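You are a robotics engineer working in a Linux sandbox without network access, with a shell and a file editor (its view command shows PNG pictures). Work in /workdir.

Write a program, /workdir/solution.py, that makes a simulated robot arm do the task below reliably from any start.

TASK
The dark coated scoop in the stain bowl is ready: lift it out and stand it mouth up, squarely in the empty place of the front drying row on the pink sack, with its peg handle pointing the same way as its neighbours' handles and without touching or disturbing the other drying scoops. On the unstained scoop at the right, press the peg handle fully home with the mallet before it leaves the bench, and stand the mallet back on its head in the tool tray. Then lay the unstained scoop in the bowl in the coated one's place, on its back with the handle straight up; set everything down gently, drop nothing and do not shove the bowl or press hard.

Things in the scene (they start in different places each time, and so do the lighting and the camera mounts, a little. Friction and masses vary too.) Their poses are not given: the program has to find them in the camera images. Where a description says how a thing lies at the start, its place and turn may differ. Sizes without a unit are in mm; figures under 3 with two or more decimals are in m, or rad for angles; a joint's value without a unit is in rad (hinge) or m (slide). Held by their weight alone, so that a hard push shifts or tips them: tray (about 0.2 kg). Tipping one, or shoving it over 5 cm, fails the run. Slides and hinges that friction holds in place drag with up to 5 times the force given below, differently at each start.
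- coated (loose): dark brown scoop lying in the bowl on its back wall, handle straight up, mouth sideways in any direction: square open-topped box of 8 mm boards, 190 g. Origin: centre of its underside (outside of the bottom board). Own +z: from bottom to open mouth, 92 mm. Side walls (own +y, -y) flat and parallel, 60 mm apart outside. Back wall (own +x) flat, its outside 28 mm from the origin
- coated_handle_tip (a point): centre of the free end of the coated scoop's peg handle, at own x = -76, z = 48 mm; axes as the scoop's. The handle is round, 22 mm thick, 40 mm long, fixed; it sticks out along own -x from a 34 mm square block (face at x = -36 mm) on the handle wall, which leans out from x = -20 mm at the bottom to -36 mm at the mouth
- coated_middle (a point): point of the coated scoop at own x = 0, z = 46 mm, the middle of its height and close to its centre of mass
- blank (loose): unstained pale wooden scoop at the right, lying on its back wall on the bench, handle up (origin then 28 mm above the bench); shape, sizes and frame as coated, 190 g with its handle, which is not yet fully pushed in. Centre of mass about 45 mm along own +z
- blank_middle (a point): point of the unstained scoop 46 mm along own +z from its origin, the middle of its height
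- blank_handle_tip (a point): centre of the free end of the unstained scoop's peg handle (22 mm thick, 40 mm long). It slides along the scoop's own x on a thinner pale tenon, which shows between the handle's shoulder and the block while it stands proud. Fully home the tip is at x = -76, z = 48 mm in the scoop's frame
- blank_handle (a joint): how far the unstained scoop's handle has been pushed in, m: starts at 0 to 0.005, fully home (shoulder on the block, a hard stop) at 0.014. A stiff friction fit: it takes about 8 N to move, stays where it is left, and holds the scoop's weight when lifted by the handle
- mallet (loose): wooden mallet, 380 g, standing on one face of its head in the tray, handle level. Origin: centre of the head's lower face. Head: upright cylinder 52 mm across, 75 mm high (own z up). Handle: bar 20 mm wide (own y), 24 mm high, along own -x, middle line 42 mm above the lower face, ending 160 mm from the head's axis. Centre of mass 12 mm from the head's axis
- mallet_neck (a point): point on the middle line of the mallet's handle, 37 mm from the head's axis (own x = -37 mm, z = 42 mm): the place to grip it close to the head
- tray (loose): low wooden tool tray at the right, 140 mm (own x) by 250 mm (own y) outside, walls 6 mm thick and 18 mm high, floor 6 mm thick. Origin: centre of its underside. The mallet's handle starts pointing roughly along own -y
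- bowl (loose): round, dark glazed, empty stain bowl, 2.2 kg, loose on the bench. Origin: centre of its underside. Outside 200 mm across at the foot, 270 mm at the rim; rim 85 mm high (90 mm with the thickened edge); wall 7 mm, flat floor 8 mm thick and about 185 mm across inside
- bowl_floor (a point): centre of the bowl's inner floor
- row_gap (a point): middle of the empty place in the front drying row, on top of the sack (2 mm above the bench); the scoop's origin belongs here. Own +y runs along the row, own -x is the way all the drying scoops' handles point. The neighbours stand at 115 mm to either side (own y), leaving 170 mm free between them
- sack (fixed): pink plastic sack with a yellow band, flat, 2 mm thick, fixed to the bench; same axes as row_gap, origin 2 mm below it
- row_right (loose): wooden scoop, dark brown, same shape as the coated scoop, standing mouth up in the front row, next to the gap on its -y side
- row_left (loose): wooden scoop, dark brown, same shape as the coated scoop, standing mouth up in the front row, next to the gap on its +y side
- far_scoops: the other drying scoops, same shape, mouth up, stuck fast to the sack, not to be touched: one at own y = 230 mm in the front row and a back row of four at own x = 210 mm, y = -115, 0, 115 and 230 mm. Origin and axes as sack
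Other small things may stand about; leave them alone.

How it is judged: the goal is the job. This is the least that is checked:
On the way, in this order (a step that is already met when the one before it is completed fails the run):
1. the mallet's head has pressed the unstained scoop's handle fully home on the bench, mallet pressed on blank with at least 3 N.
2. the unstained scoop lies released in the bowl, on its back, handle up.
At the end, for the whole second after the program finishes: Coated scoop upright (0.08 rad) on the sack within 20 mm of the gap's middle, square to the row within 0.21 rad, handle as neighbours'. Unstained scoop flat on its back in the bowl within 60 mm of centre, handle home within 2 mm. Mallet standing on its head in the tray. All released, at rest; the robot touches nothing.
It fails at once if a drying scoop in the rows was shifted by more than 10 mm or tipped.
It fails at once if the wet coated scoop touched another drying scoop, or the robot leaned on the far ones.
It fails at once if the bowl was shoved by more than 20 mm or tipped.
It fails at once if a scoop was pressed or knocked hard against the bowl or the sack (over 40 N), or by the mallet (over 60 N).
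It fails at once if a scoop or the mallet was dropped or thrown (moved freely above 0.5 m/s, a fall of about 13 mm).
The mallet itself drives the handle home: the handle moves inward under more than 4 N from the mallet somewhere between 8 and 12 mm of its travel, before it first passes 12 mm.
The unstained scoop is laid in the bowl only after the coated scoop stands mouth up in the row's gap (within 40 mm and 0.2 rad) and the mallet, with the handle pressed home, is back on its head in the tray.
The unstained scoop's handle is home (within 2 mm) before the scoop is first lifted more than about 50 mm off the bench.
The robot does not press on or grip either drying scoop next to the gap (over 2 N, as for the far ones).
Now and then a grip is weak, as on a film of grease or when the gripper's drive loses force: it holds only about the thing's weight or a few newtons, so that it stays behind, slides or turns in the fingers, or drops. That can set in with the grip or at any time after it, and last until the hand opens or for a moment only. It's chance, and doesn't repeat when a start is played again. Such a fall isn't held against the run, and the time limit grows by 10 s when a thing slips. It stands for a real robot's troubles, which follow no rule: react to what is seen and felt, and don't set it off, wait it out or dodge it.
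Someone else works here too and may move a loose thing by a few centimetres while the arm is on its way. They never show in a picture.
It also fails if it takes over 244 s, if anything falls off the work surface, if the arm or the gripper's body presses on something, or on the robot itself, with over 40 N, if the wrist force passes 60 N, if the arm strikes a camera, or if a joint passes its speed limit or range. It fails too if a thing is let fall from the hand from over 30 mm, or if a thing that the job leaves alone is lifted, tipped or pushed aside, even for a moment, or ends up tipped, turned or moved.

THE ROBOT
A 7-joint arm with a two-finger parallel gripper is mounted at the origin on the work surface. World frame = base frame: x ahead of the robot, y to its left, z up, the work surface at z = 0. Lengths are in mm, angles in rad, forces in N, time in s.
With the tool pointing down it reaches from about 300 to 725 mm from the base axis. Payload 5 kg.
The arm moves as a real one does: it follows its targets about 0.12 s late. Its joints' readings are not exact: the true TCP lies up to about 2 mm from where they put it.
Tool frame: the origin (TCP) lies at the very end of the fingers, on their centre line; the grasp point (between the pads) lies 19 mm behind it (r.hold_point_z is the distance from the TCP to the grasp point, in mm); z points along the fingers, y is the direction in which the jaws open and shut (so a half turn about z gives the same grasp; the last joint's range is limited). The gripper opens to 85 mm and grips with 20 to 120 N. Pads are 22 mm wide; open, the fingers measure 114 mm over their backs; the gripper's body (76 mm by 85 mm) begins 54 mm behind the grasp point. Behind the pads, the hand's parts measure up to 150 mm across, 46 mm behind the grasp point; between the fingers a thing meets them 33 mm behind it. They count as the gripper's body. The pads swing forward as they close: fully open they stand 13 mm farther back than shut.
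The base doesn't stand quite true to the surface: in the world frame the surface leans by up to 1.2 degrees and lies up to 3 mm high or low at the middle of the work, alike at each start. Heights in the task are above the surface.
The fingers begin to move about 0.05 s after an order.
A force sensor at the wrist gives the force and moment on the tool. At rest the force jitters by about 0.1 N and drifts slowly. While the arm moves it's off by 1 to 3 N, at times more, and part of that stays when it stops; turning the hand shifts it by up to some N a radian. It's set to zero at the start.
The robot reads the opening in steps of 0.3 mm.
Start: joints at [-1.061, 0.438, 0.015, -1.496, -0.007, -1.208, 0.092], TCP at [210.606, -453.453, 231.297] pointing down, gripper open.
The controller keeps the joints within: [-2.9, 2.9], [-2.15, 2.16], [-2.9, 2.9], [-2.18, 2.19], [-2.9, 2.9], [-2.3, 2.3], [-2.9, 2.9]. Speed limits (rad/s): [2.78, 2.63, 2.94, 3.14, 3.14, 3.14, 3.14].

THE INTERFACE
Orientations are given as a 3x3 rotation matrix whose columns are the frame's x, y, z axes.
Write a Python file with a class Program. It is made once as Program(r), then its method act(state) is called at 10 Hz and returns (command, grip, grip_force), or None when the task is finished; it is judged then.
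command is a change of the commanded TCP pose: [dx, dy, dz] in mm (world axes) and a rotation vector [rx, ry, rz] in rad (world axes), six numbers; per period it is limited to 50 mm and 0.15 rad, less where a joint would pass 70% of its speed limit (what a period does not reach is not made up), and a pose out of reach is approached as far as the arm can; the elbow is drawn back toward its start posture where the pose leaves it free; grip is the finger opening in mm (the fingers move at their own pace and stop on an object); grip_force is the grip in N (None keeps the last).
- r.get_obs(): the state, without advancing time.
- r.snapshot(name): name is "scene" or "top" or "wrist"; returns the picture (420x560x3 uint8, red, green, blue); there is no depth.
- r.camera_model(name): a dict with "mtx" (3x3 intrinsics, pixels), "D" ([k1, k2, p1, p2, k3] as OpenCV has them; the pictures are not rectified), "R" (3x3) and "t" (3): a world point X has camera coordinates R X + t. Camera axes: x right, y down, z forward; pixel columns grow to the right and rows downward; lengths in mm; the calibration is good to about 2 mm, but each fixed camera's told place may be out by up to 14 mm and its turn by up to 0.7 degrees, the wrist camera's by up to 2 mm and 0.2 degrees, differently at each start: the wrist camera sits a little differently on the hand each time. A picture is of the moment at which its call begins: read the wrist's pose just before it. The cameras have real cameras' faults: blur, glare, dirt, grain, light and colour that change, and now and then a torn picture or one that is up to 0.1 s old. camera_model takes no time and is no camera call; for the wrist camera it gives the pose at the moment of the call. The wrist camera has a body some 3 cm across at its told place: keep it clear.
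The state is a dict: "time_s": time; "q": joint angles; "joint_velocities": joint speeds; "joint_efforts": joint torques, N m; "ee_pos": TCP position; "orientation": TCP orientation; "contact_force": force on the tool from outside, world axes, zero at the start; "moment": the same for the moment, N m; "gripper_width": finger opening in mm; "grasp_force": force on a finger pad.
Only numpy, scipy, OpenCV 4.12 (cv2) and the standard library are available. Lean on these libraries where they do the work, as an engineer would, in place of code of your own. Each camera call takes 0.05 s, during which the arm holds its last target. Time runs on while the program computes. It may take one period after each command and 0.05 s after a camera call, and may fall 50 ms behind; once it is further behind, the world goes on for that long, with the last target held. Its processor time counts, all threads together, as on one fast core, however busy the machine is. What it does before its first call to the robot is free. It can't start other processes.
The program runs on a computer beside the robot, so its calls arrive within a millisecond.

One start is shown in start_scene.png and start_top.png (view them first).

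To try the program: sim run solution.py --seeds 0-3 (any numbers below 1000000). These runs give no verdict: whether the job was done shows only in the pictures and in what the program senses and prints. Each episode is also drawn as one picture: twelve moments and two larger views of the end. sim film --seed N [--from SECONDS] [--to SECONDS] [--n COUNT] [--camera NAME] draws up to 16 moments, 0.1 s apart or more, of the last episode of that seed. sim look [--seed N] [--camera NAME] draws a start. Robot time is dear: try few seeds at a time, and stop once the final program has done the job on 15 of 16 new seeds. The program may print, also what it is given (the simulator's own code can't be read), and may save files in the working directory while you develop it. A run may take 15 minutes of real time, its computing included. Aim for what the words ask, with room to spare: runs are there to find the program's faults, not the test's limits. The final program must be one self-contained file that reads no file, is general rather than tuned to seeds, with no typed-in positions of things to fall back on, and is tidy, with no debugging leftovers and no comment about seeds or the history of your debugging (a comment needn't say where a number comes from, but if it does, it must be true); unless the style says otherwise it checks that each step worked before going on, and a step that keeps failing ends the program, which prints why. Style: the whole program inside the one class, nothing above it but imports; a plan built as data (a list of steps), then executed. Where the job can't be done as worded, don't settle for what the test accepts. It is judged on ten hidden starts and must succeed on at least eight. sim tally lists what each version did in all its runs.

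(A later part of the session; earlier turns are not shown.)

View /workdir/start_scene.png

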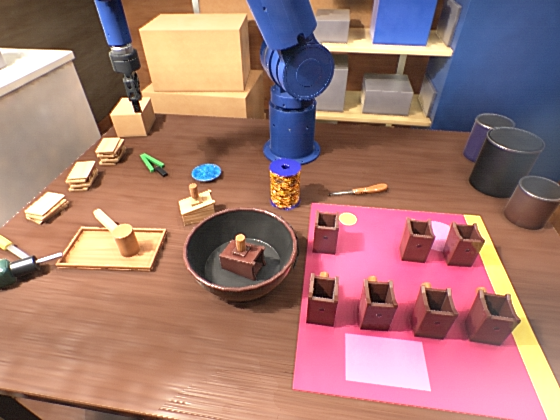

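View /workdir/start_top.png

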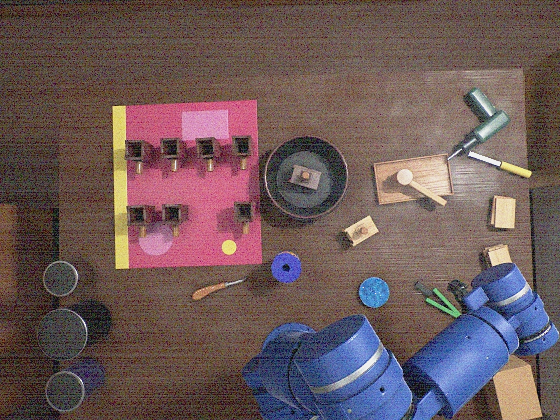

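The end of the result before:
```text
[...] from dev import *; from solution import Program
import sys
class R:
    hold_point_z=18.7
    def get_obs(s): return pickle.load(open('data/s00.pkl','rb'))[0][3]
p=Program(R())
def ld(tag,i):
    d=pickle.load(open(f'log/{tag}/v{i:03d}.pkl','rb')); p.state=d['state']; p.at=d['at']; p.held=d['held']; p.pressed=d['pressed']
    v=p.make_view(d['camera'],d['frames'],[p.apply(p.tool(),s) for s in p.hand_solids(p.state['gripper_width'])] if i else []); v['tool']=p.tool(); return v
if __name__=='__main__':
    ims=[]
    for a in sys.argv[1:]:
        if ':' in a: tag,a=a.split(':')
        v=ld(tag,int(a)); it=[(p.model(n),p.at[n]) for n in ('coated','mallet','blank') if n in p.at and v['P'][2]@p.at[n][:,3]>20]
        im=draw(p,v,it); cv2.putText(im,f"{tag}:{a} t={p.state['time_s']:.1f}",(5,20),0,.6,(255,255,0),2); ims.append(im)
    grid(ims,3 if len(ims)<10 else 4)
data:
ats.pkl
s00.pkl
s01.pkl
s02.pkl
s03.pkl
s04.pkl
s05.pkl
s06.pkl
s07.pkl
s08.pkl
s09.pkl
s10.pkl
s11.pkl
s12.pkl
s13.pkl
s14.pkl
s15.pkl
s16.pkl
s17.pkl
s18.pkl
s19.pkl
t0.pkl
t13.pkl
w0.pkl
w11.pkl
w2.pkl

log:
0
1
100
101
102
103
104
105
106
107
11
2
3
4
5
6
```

```bash
cd /workdir && sed -n 185,630p task.txt
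```

```bash
cd /workdir && cat dev.py wrap.txt inject.txt; cat out_104.txt out_101.txt
```

```text
        if abs(self.state["gripper_width"] - grasp["width"]) > 5:
            yield from self.let_go(grasp["opening"])
            self.lost.add(name)
            raise self.Setback(f"the fingers missed the {name}")
        self.held = {"name": name, "pose": np.linalg.inv(grasp["pose"]), "sure": True,
                     "width": self.state["gripper_width"]}
        lifted = self.pose(self.way_out(name)) @ gripped
        yield from self.tick(self.pose((0, 0, 6)) @ gripped)
        for _ in range(8):
            if self.tool()[2, 3] < gripped[2, 3] + 2.5:
                yield from self.wait(self.PERIOD)
        self.squeeze = self.GRIP_FORCE[name]
        yield from self.move(lifted, 40)
        if self.check_hold(self.take_view()) > 9:
            yield from self.put_down_here()
            raise self.Setback(f"the {name} slipped as it was lifted")

    def way_out(self, name):
        """The first lift: upward, and outward if the thing lies under the bowl's rim."""
        offsets = self.apply(self.at[name], self.model(name)["corners"]) - self.at["bowl"][:3, 3]
        outward = np.r_[offsets.mean(0)[:2], 0]
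        distance = np.linalg.norm(outward)
        under = 144 - np.linalg.norm(offsets[:, :2], axis=1).min() if distance > 135 else 0
        return outward * max(under, 0) / max(distance, 1) + (0, 0, 14)

    def place(self, name, goal):
        """Carry the held thing to `goal`, or to its destination, and set it down there."""
        site = self.DESTINATION[name]
        for _ in range(4):
            final = goal is None or any(self.apart(goal, T)[0] < 1 for T in self.goals(name))
            choices = chain([] if final else [[goal]], self.stages(name))
            goal = yield from self.carry(choices, above=20)
            view = self.take_view()
            slipped = self.check_hold(view)
            before = self.at[site]
            if final and site != "row":
                self.update_site(site, view, 45, keep=True)
            if self.apart(before, self.at[site])[0] > 12:
                goal = None
            elif not slipped:
                break
        else:
            yield from self.put_down_here()
            raise self.Setback(f"the {name} keeps slipping in the fingers")
        yield from self.put_down_here()

    def put_down_here(self):
        """Lower the held thing until it rests, and let go."""
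        name = self.held["name"]
        terrain, points = self.terrain(name, 0), self.model(name)["point"]
        room = lambda: self.clearance(terrain, self.apply(self.target @ self.held["pose"], points))
        if room() > 30:
            yield from self.move(self.pose((0, 0, 22 - room())) @ self.target, 40, guard=5)
        # A weak grip slides without the floor being felt; the picture then tells where it is.
        for _ in range(3):
            if (yield from self.touch_down(max(room(), 0) + 8, room() - 4)):
                break
            self.check_hold(self.take_view(), pushed=True)
            self.lost.add(name)
            if room() < 3:
                break
        self.at[name] = self.grounded(name, self.tool() @ self.held["pose"])
        opening, self.held = self.held["width"] + 22, None
        yield from self.let_go(opening)

    def let_go(self, opening):
        yield from self.set_fingers(min(opening, 85), 20)
        yield from self.move(self.target @ self.pose((0, 0, -65)), 110, settle=False)

    def recover_hand(self):
        """After a grip has given way: whatever still hangs in the fingers is lowered by feel."""
        if self.held is None or self.held["sure"]:
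            return
        yield from self.wait(0.8)
        held, self.held = self.held, None
        self.lost.add(held["name"])
        if self.state["gripper_width"] > 5:
            self.squeeze = self.GRIP_FORCE[held["name"]]
            room = self.clearance(self.terrain(held["name"], 0),
                                  self.apply(self.target, self.hand_points(held["width"])))
            yield from self.touch_down(room - 3, room)
            yield from self.let_go(85)
        else:
            yield from self.move(self.pose((0, 0, 50)) @ self.target, 100, settle=False)
        self.opening = 85.0

    # ------------------------------------------------------------------ looking

    def take_view(self, camera="wrist", without=()):
        """A still picture. The hand, what it holds and the solids `without` are masked out."""
        self.state = self.r.get_obs()
        model, tool = self.r.camera_model(camera), self.tool()
        frames = [self.r.snapshot(camera) for _ in range(3)]
        screens = list(without)
        if camera == "wrist":
            model = dict(model, t=model["t"] + self.WRIST_CAMERA_SHIFT)
            screens += [self.apply(tool, s) for s in self.hand_solids(self.state["gripper_width"])]
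        view = self.make_view(model, frames, screens)
        view["tool"] = tool
        return view

    def past_load(self, view):
        """The same view with the held thing masked out as well."""
        if self.held is None:
            return view
        T = view["tool"] @ self.held["pose"]
        solids = [self.apply(T, s) for s in self.model(self.held["name"])["solids"]]
        clear = view["open"] * cv2.erode(self.uncovered(view, solids), np.ones((9, 9), np.uint8))
        field = view["field"].copy()
        field[..., 0] *= clear
        return {"P": view["P"], "eye": view["eye"], "open": clear, "field": field,
                "image": view["image"]}

    def view_from(self, point, distance, lean, yaw=None):
        """Point the hand at a place from `distance`, leaning sideways by `lean`. The camera goes
        on the side `yaw`, or else stays about where it is."""
        bearing, radius = self.bearing(point), np.hypot(*point[:2])
        twist = (self.yaw(self.target) if yaw is None else yaw) - bearing
        twist = np.clip((twist + np.pi) % (2 * np.pi) - np.pi, -1.6, 1.6)
        # The camera looks in from its side of the hand, so the hand leans the same way.
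        lean *= -1 if twist > 0 else 1
        poses = []
        for spin in (twist, 0):
            for inward in np.clip((radius - 580) / 500, -0.3, 0.35) + np.array([0, 0.2, -0.2]):
                R = (self.turn(0, 0, bearing) @ self.turn(lean, 0, 0) @ self.turn(0, -inward, 0)
                     @ self.turn(0, 0, spin) @ np.diag([1, -1, -1]))
                poses.append(self.pose(point - distance * R[:, 2], R))
        self.opening = 85.0
        yield from self.travel(poses)

    def look(self, name):
        """Find a thing with the wrist camera, from further sides while its pose is in doubt.
        Returns the first picture."""
        views, found = [], []
        enough = self.GOOD_FIT + (0.02 if name in self.lost else -0.04)
        for lean in (0.3, -0.45, 0.0):
            lost = name in self.lost
            yield from self.view_from(self.centre(name), 170 if lost else 125, lean)
            views.append(self.take_view(without=self.other_scoops(name) if lost else ()))
            for site in ("bowl", "tray"):
                if len(views) == 1 and np.linalg.norm(self.centre(name) - self.at[site][:3, 3]) < 120:
                    self.update_site(site, views[0], 60)
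            found = self.rank(name, views, self.search(name, views[-1], lost), found, lost)
            quality, best = found[0]
            rival = max([q for q, T in found if self.apart(T, best)[1] > 0.5], default=0)
            if quality > enough:
                self.at[name] = best
            if quality > max(enough + 0.04, rival + 0.05) and len(views) >= (2 if lost else 1):
                break
            if quality < self.GOOD_FIT and len(views) == 2:
                self.lost.add(name)
        if quality <= enough:
            if name == "blank" and self.blank_places:
                self.at[name] = self.blank_places.pop(0)
                self.lost.discard(name)
            raise self.Setback(f"the {name} is not to be seen")
        if name == "blank":
            self.blank_places = []
        self.lost.discard(name)
        return views[0]

    def rank(self, name, views, poses, earlier, may_lean):
        """New and earlier candidates refined in all views, as (quality, pose), the best first.
        One that sits where another scoop is known to be is that scoop, and counts for nothing."""
        taken = np.array([solid.mean(0) for solid in self.other_scoops(name)])
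        found = []
        for T in poses + [T for _, T in earlier[:4]]:
            quality, T = self.settle_pose(name, views, T, may_lean)
            nearest = np.linalg.norm(taken - self.apply(T, self.middle(name)), axis=1).min()
            found.append((quality * (nearest > 30), T))
        return sorted(found, key=lambda f: -f[0])

    def yaw_step(self, name):
        """A turn that moves a thing's outline by no more than the edge search makes up for."""
        return np.pi / 54 if name == "mallet" else np.pi / 18

    def search(self, name, view, lost):
        """Candidate poses near the believed place: any way round, and any way up if it is lost."""
        x, y, _ = self.centre(name)
        reach, step, count = (132, 6, 3) if lost else (68, 4, 6)
        yaws = np.arange(0, 2 * np.pi, self.yaw_step(name))
        poses = []
        for down in self.RESTS[name] if lost else [self.rest_of(name)]:
            starts = self.spun(x, y, self.floor(x, y), self.resting(name, down), yaws)
            poses += self.sweep(self.model(name), [view], starts, reach, step, count)
        return poses

    def settle_pose(self, name, views, T, may_lean):
        """Refine a pose as a resting one, or as a leaning one if that fits clearly better."""
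        shape, options = self.model(name), []
        if min(self.tilt(T, down) for down in self.RESTS[name]) < 0.01:
            T = self.refine(shape, views, self.grounded(name, T), self.level_freedom())
            options.append((self.quality(shape, views, T), self.grounded(name, T)))
        if may_lean or not options:
            free = self.refine(shape, views, T, np.eye(6))
            if not options or self.apart(free, T)[1] > 0.1:
                options.append((self.quality(shape, views, free) - 0.04, free))
        return max(options, key=lambda option: option[0])

    def track(self, name, view):
        """Update a thing's pose from one more view; returns how far it has moved."""
        shape, views, old = self.model(name), [self.past_load(view)], self.at[name]
        centre = self.centre(name)
        starts = [self.pose(centre, self.turn(0, 0, a)) @ self.pose(-centre) @ old
                  for a in np.arange(-0.7, 0.71, self.yaw_step(name))]
        stay = self.refine(shape, views, old, self.level_freedom())
        quality = self.quality(shape, views, stay)
        other_quality, other = self.fit(shape, views, starts, 56, count=3)[0]
        if other_quality > max(quality + 0.06, self.POOR_FIT):
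            self.at[name] = other
        elif quality > self.POOR_FIT and self.apart(stay, old)[0] < 8:
            self.at[name] = self.pose((0, 0, self.height(old[:3, 3]) - self.height(stay[:3, 3]))) @ stay
        return np.linalg.norm(self.centre(name) - centre) + 30 * self.apart(old, self.at[name])[1]

    def update_site(self, name, view, reach, keep=False):
        """Fit the bowl, the tray or the row anew; with `keep`, only a clear move is believed."""
        shape, views, old = self.shapes[name], [self.past_load(view)], self.at[name]
        spread = {"bowl": [0], "tray": np.arange(-0.3, 0.31, 0.05), "row": np.arange(-0.08, 0.09, 0.02)}
        starts = [old @ self.pose(R=self.turn(0, 0, a)) for a in spread[name]]
        quality, T = self.fit(shape, views, starts, reach, count=3)[0]
        stay = self.quality(shape, views, self.refine(shape, views, old, self.level_freedom()))
        if quality > (max(stay + 0.1, self.GOOD_FIT) if keep else max(stay - 0.02, self.POOR_FIT)):
            self.at[name] = T
        return quality

    def check_hold(self, view, pushed=False):
        """How far the held thing has slid or turned between the pads; its new pose is kept.
        Unless it was `pushed` from below, it is unlikely to have slid upward."""
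        name, tool = self.held["name"], view["tool"]
        shape, old = self.model(name), tool @ self.held["pose"]
        freedom = np.kron(np.eye(2), tool[:3, :3])[:, [0, 1, 2, 4]]
        grip = self.pose((0, 0, -self.r.hold_point_z))
        starts = [tool @ grip @ self.pose(R=self.turn(0, a, 0)) @ np.linalg.inv(grip)
                  @ self.held["pose"] for a in np.arange(-1.5, 1.51, 0.1)]
        nearby = self.sweep(shape, [view], starts, 27, 3, 4, tool[:3, [0, 2]])
        poses = [self.refine(shape, [view], T, freedom) for T in [old] + nearby]
        # Summed evidence, so that a pose that hides most of the thing cannot win by a few edges.
        totals, seen, _ = np.array([self.evidence(shape, view, T) for T in poses]).T
        scores = (totals - 0.2 * seen) / np.maximum(seen, seen[0] + 1)
        middle = self.middle(name)
        shifts = np.array([self.apply(T, middle) - self.apply(old, middle) for T in poses])
        angles = np.array([self.apart(T, old)[1] for T in poses])
        scores[1:] -= (0.04 + 0.08 * angles + 0.1 * (shifts[:, 2] > 4) * (not pushed))[1:]
        best = scores.argmax()
        shift, angle = np.linalg.norm(shifts[best] @ tool[:3, [0, 2]]), angles[best]
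        if scores[best] < 0.02 or angle > 0.15:
            self.lost.add(name)
        if scores[best] < 0.08 or (shift < 6 and angle < 0.08):
            return 0.0
        self.report(f"the {name} has slipped by {shift:.0f} mm and {angle:.2f} rad")
        self.held["pose"] = np.linalg.inv(tool) @ poses[best]
        return max(shift, 60 * angle)

    def overview(self, view):
        """Rough poses of everything from the top camera's picture."""
        shapes, views, at = self.shapes, [view], self.at
        colours, points = self.bench_map(view, 55)
        red, green, blue = cv2.split(np.log(colours + 10))
        blur = lambda image, mm: cv2.GaussianBlur(image, (0, 0), mm / 4)
        radius = np.linalg.norm(points[..., :2], axis=-1)
        reachable = (radius > 280) & (radius < 780)

        dark = (blur(red, 160) - blur(red, 70)) * reachable
        at["bowl"] = max((self.fit(shapes["bowl"], views, [self.on_bench(x, y)], 90, 5, 3)[0]
                          for x, y, _ in self.blobs(dark, points, 4)), key=lambda f: f[0])[1]
        at["coated"] = at["bowl"] @ self.pose((0, 0, self.FLOORS["bowl"])) @ self.resting("coated", self.BACK)

        pink = blur(np.clip(np.minimum(red - green, 2 * (blue - green)), 0, 0.3), 110)
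        x, y, _ = points.reshape(-1, 3)[pink.argmax()]
        middle = self.pose(-np.r_[np.mean(self.ROW_PLACES, axis=0), 0])
        starts = self.spun(x, y, self.FLOORS["row"], middle, np.arange(-0.6, 0.6, 0.04))
        at["row"] = self.fit(shapes["row"], views, starts, 230, 6, 4)[0][1]

        right = reachable & (points[..., 1] < at["bowl"][1, 3])
        x, y, _ = points[right].mean(0)
        starts = self.spun(x, y, 0, yaws=np.arange(-0.8, 0.8, 0.06))
        at["tray"] = self.fit(shapes["tray"], views, starts, 330, 6, 6)[0][1]
        starts = self.spun(*at["tray"][:2, 3], self.FLOORS["tray"],
                           yaws=self.yaw(at["tray"]) + np.pi / 2 + np.arange(-1, 1, 0.1))
        at["mallet"] = self.fit(shapes["mallet"], views, starts, 90, 4, 4)[0][1]

        x, y, _ = np.moveaxis(self.apply(np.linalg.inv(at["tray"]), points), -1, 0)
        free = (right & (radius < 670) & ((abs(x) > 80) | (abs(y) > 135))
                & (np.linalg.norm(points - at["bowl"][:3, 3], axis=-1) > 155))
        light = (red + green) / 2
        pale = (blur(light, 18) - blur(light, 55)) * free
        rest = self.resting("blank", self.BACK)
        blanks = [self.fit(shapes["proud"], views, self.spun(x, y, 0, rest), 30, 5, 3)[0]
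                  for x, y, _ in self.blobs(pale, points, 5)]
        paleness = lambda T: pale.flat[np.linalg.norm(
            points - self.apply(T, self.middle("blank")), axis=-1).argmin()]
        blanks.sort(key=lambda f: -f[0] * np.sqrt(np.clip(paleness(f[1]), 0.01, 0.2)))
        if not blanks:
            raise self.Setback("no pale scoop in the overview")
        at["blank"], *self.blank_places = [T for _, T in blanks]

    def bench_map(self, view, height):
        """The picture as seen on a plane above the bench, with each 4 mm cell's world point."""
        x, y = np.meshgrid(np.arange(150, 900, 4.0), np.arange(-750, 750, 4.0), indexing="ij")
        points = np.dstack([x, y, self.BENCH[0] + self.BENCH[1] * x + self.BENCH[2] * y + height])
        return self.sample(view["image"], self.project(view, points)), points

    @staticmethod
    def blobs(contrast, points, count):
        """World points of the strongest local maxima of a bench map."""
        peaks = (contrast >= cv2.dilate(contrast, np.ones((15, 15), np.uint8))) & (contrast > 0)
        return points[peaks][np.argsort(-contrast[peaks])[:count]]

    # ------------------------------------------------------------------ the things

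    def model(self, name):
        scoop = "proud" if name == "blank" and not self.pressed else "scoop"
        return self.shapes["mallet" if name == "mallet" else scoop]

    @staticmethod
    def middle(name):
        return np.array([0, 0, 38.0 if name == "mallet" else 46.0])

    def centre(self, name):
        return self.apply(self.at[name], self.middle(name))

    def rest_of(self, name):
        return min(self.RESTS[name], key=lambda down: self.tilt(self.at[name], down))

    def resting(self, name, down):
        """A thing's pose with its own direction `down` downward and its middle over the origin."""
        R = Rotation.align_vectors([(0, 0, -1)], [down])[0].as_matrix()
        x, y, _ = R @ self.middle(name)
        return self.pose((-x, -y, -(self.model(name)["corners"] @ R[2]).min()), R)

    def spun(self, x, y, height, rest=np.eye(4), yaws=np.arange(36) * np.pi / 18):
        return [self.on_bench(x, y, height, yaw) @ rest for yaw in yaws]

    def floor(self, x, y):
        """Height above the bench of what a thing at (x, y) rests on."""
        local = lambda site: self.apply(np.linalg.inv(self.at[site]), (x, y, 0))[:2]
        if np.linalg.norm(local("bowl")) < 125:
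            return self.FLOORS["bowl"]
        if np.all(abs(local("tray")) < (64, 119)):
            return self.FLOORS["tray"]
        return self.FLOORS["row"] if np.all(abs(local("row")) < 170) else 0

    def grounded(self, name, T):
        """The pose raised or lowered until the thing rests on the floor beneath it."""
        lowest = self.height(self.apply(T, self.model(name)["corners"])).min()
        return self.pose((0, 0, self.floor(*self.apply(T, self.middle(name))[:2]) - lowest)) @ T

    def other_scoops(self, name):
        others = [(self.at["row"], self.shapes["row"])]
        others += [(self.at[n], self.model(n)) for n in ("coated", "blank") if n != name]
        return [self.apply(T, s) for T, shape in others for s in shape["solids"]]

    def build_grasps(self):
        """Tool poses in each thing's frame, each in both of its half turns."""
        def grasp(point, approach, jaws, width, cost=0.0, awkward=False):
            z, y = np.array(approach, float), np.array(jaws, float)
            tcp = np.array(point) + self.r.hold_point_z * z
            opening = min(width + (22 if awkward else 38), 85)
            return [{"pose": self.pose(tcp, np.c_[np.cross(s * y, z), s * y, z]), "width": width,
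                     "opening": opening, "hand": self.hand_points(opening, width),
                     "cost": cost + 3 * awkward} for s in (1, -1)]

        # A scoop by its side walls, from all round, and by its peg from straight above.
        scoop, mallet = [], []
        for (x, z), angles in {(-19, 73): (30, 35, 40, 45, 50, 60), (-5, 71): (75, 90, 105),
                               (11, 73): (120, 135, 150), (6, 46): (165, 180, 195),
                               (10, 20): (210, 225, 240), (2, 22): (255, 270, 285),
                               (-8, 19): (300, 315, 325)}.items():
            for a in np.radians(angles):
                scoop += grasp((x, 0, z), (np.cos(a), 0, -np.sin(a)), (0, 1, 0), 60, 0.2)
        for a in np.arange(4) * np.pi / 4:
            scoop += grasp((-59, 0, 48), (1, 0, 0), (0, np.cos(a), np.sin(a)), 22)
        # The mallet by its head, so that the press does not lever it out of the fingers.
        for a in (0, 0.35, -0.35):
            for g in grasp((0, 0, 51), (0, 0, -1), (-np.sin(a), np.cos(a), 0), 52, abs(a)):
                g["cost"] += g["pose"][0, 0] < 0        # the handle would block the camera's view
                mallet.append(g)
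        # Either of them when it has fallen on its side.
        for side in (-1, 1):
            for a in np.radians((45, 52, 60)):
                approach = (0, -side * np.sin(a), -np.cos(a))
                scoop += grasp((-4, 17 * side, 78), approach, (1, 0, 0), 63, awkward=True)
                mallet += grasp((0, 3 * side, 75), approach, (1, 0, 0), 52, awkward=True)
            scoop += grasp((-4, 8 * side, 78), (0, -side, 0), (1, 0, 0), 63, awkward=True)
            for x in (-45, -65):
                mallet += grasp((x, 16 * side, 42), (0, -side, 0), (0, 0, 1), 24, -x / 100, True)
        return {"coated": scoop, "blank": scoop, "mallet": mallet}

    # ------------------------------------------------------------------ planning

    def terrain(self, without, spread):
        """Height map of all things but one, widened by `spread`, in cells of 3 mm."""
        x, y = np.ogrid[-300:1020:3, -900:900:3]
        heights = np.where(x * x + y * y < 335 ** 2, 130, 0).astype(np.float32)    # round the base
        bowl = np.hypot(x - self.at["bowl"][0, 3], y - self.at["bowl"][1, 3])
        heights[bowl < 138] = np.interp(bowl[bowl < 138], (92, 126), (8, 90))
        solids = [self.apply(self.at["row"], s) for s in self.shapes["row"]["solids"]]
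        solids += [self.apply(self.at["tray"], s) for s in self.shapes["tray parts"]]
        for name in self.DESTINATION.keys() - {without}:
            solids += [self.apply(self.at[name], s) for s in self.model(name)["solids"]]
        for corners in solids:
            cells = np.round((corners[:, 1::-1] + (900, 300)) / 3).astype(np.int32)
            layer = np.zeros_like(heights)
            cv2.fillConvexPoly(layer, cv2.convexHull(cells), float(self.height(corners).max()))
            np.maximum(heights, layer, out=heights)
        size = 2 * round(spread / 3) + 1
        return cv2.dilate(heights, cv2.getStructuringElement(cv2.MORPH_ELLIPSE, (size, size)))

    def clearance(self, terrain, points):
        """The least height of the points above the terrain."""
        cells = np.round((points[:, :2] + (300, 900)) / 3).astype(int)
        rows, cols = np.clip(cells, 0, np.array(terrain.shape) - 1).T
        return (self.height(points) - terrain[rows, cols]).min()

    def hand_points(self, opening, width=0):
        """Points over the fingers, the hand, the camera and the wrist, in the tool frame. The
        fingertips are as far forward as they come when they close to `width`."""
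        span, half, tip = np.linspace, opening / 2, -self.setback(width)
        parts = [self.box(span(-38, 38, 5), span(-43, 43, 5), span(-73, -200, 8)),
                 self.box(span(38, 96, 5), span(-14, 30, 4), span(-122, -164, 3)),
                 self.box(span(-55, 55, 3), span(-55, 55, 3), span(-230, -360, 4))]
        for side in (-1, 1):
            parts.append(self.box((-11, 0, 11), side * span(half, half + 15, 3), span(tip, -45, 5)))
            parts.append(self.box((-20, 0, 20), side * span(20, half + 24, 4), (-52,)))
            parts.append(self.box((-20, 0, 20), side * span(20, 75, 5), (-65, -85)))
        return np.vstack(parts)

    def hand_fits(self, T, points, terrain, spare=0):
        """A quick test of a tool pose: its lean, the arm's reach, the bend of the wrist with the
        elbow up, and the room for the hand. With `spare` the arm's margins are wider."""
        in_gap = np.hypot(*(T[:2, 3] - self.at["row"][:2, 3])) < 60
        if T[2, 2] > (-0.88 if in_gap else -0.45):
            return False
        upper, fore, hand = self.LINKS[1::2, 2]
        wrist = T[:3, 3] - hand * T[:3, 2] - self.SHOULDER
        reach, drawn_back = np.linalg.norm(wrist), np.linalg.norm(wrist - 70 * T[:3, 2])
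        if min(reach, drawn_back) < 390 + 25 * spare or max(reach, drawn_back) > 756 - 4 * spare:
            return False
        slope = (np.arcsin(wrist[2] / reach)
                 - np.arccos((reach ** 2 + fore ** 2 - upper ** 2) / (2 * reach * fore)))
        forearm = np.r_[np.cos(slope) * wrist[:2] / np.hypot(*wrist[:2]), np.sin(slope)]
        return (forearm @ T[:3, 2] < np.cos(0.3 + 0.2 * spare)
                and self.clearance(terrain, self.apply(T, points)) > 5)

    def choose_transfer(self, name):
        """A grasp and a pose to carry the thing to: its goal, or else a stop on the way there."""
```

```text
import cv2,numpy as np,pickle,time
np.set_printoptions(precision=2,suppress=True,linewidth=160)
def wview(p,rec):
    n,m,im,o=rec; T=p.pose(o['ee_pos'],o['orientation'])
    return p.make_view(m,[im]*3,[p.apply(T,s) for s in p.hand_solids(o['gripper_width'])])
def draw(p,v,items,crop=None,z=1):
    im=cv2.resize((v['image']*(0.6+0.4*v['open'][...,None]))[...,::-1].astype(np.uint8),None,fx=z,fy=z,interpolation=cv2.INTER_CUBIC)
    for sh,T in items:
        for u in (p.project(v,p.visible_edges(sh,T,v)[0])+.5)*z-.5: cv2.circle(im,tuple(np.clip(np.round(u),-9999,9999).astype(int)),0 if z<2 else 1,(0,160,0) if z>1 else (0,255,0),-1)
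    if crop is not None:
        c=p.project(v,crop[0])*z; im=cv2.getRectSubPix(im,(crop[1],crop[1]),(float(round(c[0])),float(round(c[1]))))
    return im
def grid(ims,n,f='m.png'):
    ims=list(ims)+[ims[0]*0]*(-len(ims)%n); cv2.imwrite(f,np.vstack([np.hstack(ims[i:i+n]) for i in range(0,len(ims),n)]))


import pickle, os
Base = Program
class Program(Base):
    def __init__(s, r):
        os.makedirs(f'log/{TAG}', exist_ok=True)
        for f in os.listdir(f'log/{TAG}'): os.remove(f'log/{TAG}/{f}')
        s.f = open(f'log/{TAG}/states.pkl', 'wb'); s.n = 0; s.tf = open(f'log/{TAG}/trace.txt', 'w')
        super().__init__(r)
    def say(s, t): print(f"{s.state['time_s']:6.1f} [{s.n-1}] {t}", file=s.tf, flush=True)
    def report(s, t): s.say(t); super().report(t)
    def act(s, st):
        pickle.dump(dict(st, target=s.target, opening=s.opening, squeeze=s.squeeze, held=s.held and s.held['name']), s.f); s.f.flush()
        return super().act(st)
    def make_view(s, camera, frames, screens=()):
        pickle.dump(dict(camera=camera, frames=frames, screens=screens, state=s.state, at=s.at, held=s.held, pressed=s.pressed), open(f'log/{TAG}/v{s.n:03d}.pkl', 'wb')); s.n += 1
        return super().make_view(camera, frames, screens)
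    def quality(s, *a):
        q = super().quality(*a); s.qs = getattr(s, 'qs', []) + [round(q, 2)]; return q
    def rank(s, *a):
        s.sp = super().rank(*a); return s.sp
    def look(s, name):
        n = s.n
        try: return (yield from super().look(name))
        finally:
            f = sorted(getattr(s,'sp',[]), key=lambda x: -x[0])
            if f: s.say(f"look {name} views {s.n-n} q {f[0][0]:.2f} rival {max([q for q,T in f if s.apart(T,f[0][1])[1]>.5],default=0):.2f} at {s.centre(name).round(1)} down {(-s.at[name][2,:3]).round(2)}" + (f" err {np.round(s.apart(s.at[name], s.at['row']),2)}" if name=='coated' else ''))
    def track(s, name, view):
        s.qs = []; d = super().track(name, view); s.say(f"track {name} {d:.1f} {s.qs}"); return d
    def check_hold(s, view, **k):
        n=s.held['name']; sh=s.model(n); t=view['tool']; old=t@s.held['pose']; T=s.refine(sh,[view],old,np.kron(np.eye(2),t[:3,:3])[:,[0,1,2,4]])
        e=((s.apply(T,s.middle(n))-s.apply(old,s.middle(n)))@t[:3,:3]).round(1)
        d = super().check_hold(view, **k); s.say(f"hold {d} {e} q {s.quality(sh,[view],T):.2f} w {s.state['gripper_width']:.1f} f {s.state['grasp_force']:.0f}"); return d
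    def update_site(s, name, *a, **k):
        s.qs = []; o = s.at[name]; d = super().update_site(name, *a, **k); s.say(f"site {name} {s.qs} moved {np.round(s.apart(o, s.at[name]),2)}"); return d
    def check_handle(s):
        try: yield from super().check_handle()
        finally: s.say(f"handle {s.qs[-3:]}")
    def pick(s, name, g):
        G = g['pose']; s.say(f"pick {name} w{g['width']} {np.degrees(np.arctan2(-G[2,2],G[0,2])):.0f}")
        yield from super().pick(name, g)
    def feel_down(s, *a, **k):
        z = s.target[2, 3]; r = yield from super().feel_down(*a, **k)
        low = s.held and s.height(s.apply(s.tool() @ s.held['pose'], s.model(s.held['name'])['corners'])).min()
        s.say(f"touch after {z-s.target[2,3]:.1f} low {low and round(low,1)} F {s.force()[2]-(r or 0):.1f}"); return r

Dbg = Program
class Program(Dbg):
    # opens the jaws for a moment, once, at the n-th grip, dt seconds into it
    def act(s, st):
        out = super().act(st)
        s.ng = getattr(s, 'ng', {}); 
        if s.held and s.held is not getattr(s, 'hh', None):
            s.hh = s.held; s.t0 = st['time_s']; s.ng[s.held['name']] = s.ng.get(s.held['name'], 0) + 1
        for name, n, dt in FAULT[TAG]:
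            if out and s.held and s.held['name'] == name and s.ng[name] == n and dt <= st['time_s'] - s.t0 < dt + 0.45:
                s.say('INJECT'); return out[0], s.held['width'] + 8, out[2]
        return out
FAULT = {'1': [('coated', 1, 3.0), ('mallet', 1, 2.6)], '6': [('coated', 2, 3.5), ('blank', 1, 3.0)], '11': [('coated', 1, 2.3), ('mallet', 1, 3.6)]}
seed 104: ran (120.55 s, 21.4 s of it while the program computed)
  peaks (forces smoothed over 0.04 s; joint_speed as a share of its limit): {'wrist_N': 14.8, 'joint_speed': 0.47}
  printed:
       6.3 s  done: survey the bench
      38.0 s  the coated has slipped by 18 mm and 0.05 rad
      72.2 s  done: stand the coated scoop in the gap
      80.4 s  setback (press the handle with the mallet): the blank is not to be seen
      89.3 s  setback (press the handle with the mallet): the blank is not to be seen
      96.5 s  setback (press the handle with the mallet): the blank is not to be seen
     105.7 s  setback (press the handle with the mallet): the blank is not to be seen
     113.2 s  setback (press the handle with the mallet): the unstained scoop does not lie on its back
     118.8 s  giving up, could not press the handle with the mallet: the unstained scoop does not lie on its back
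seed 104 drawn, picture: /workdir/pics/film_50_104.png
1 run
seed 101: ran (141.12 s, 10.37 s of it while the program computed)
  peaks (forces smoothed over 0.04 s; joint_speed as a share of its limit): {'wrist_N': 21.34, 'joint_speed': 0.44}
  printed:
       6.1 s  done: survey the bench
      51.7 s  done: stand the coated scoop in the gap
      64.1 s  setback (press the handle with the mallet): the blank is not to be seen
      72.5 s  setback (press the handle with the mallet): the blank is not to be seen
     105.6 s  the peg went in 9.9 mm and stopped at 23 N
     106.5 s  done: press the handle with the mallet
     116.2 s  done: stand the mallet in the tray
     118.3 s  done: see that the handle is home
     139.5 s  done: lay the unstained scoop in the bowl
seed 101 drawn, picture: /workdir/pics/film_43_101.png
1 run
```

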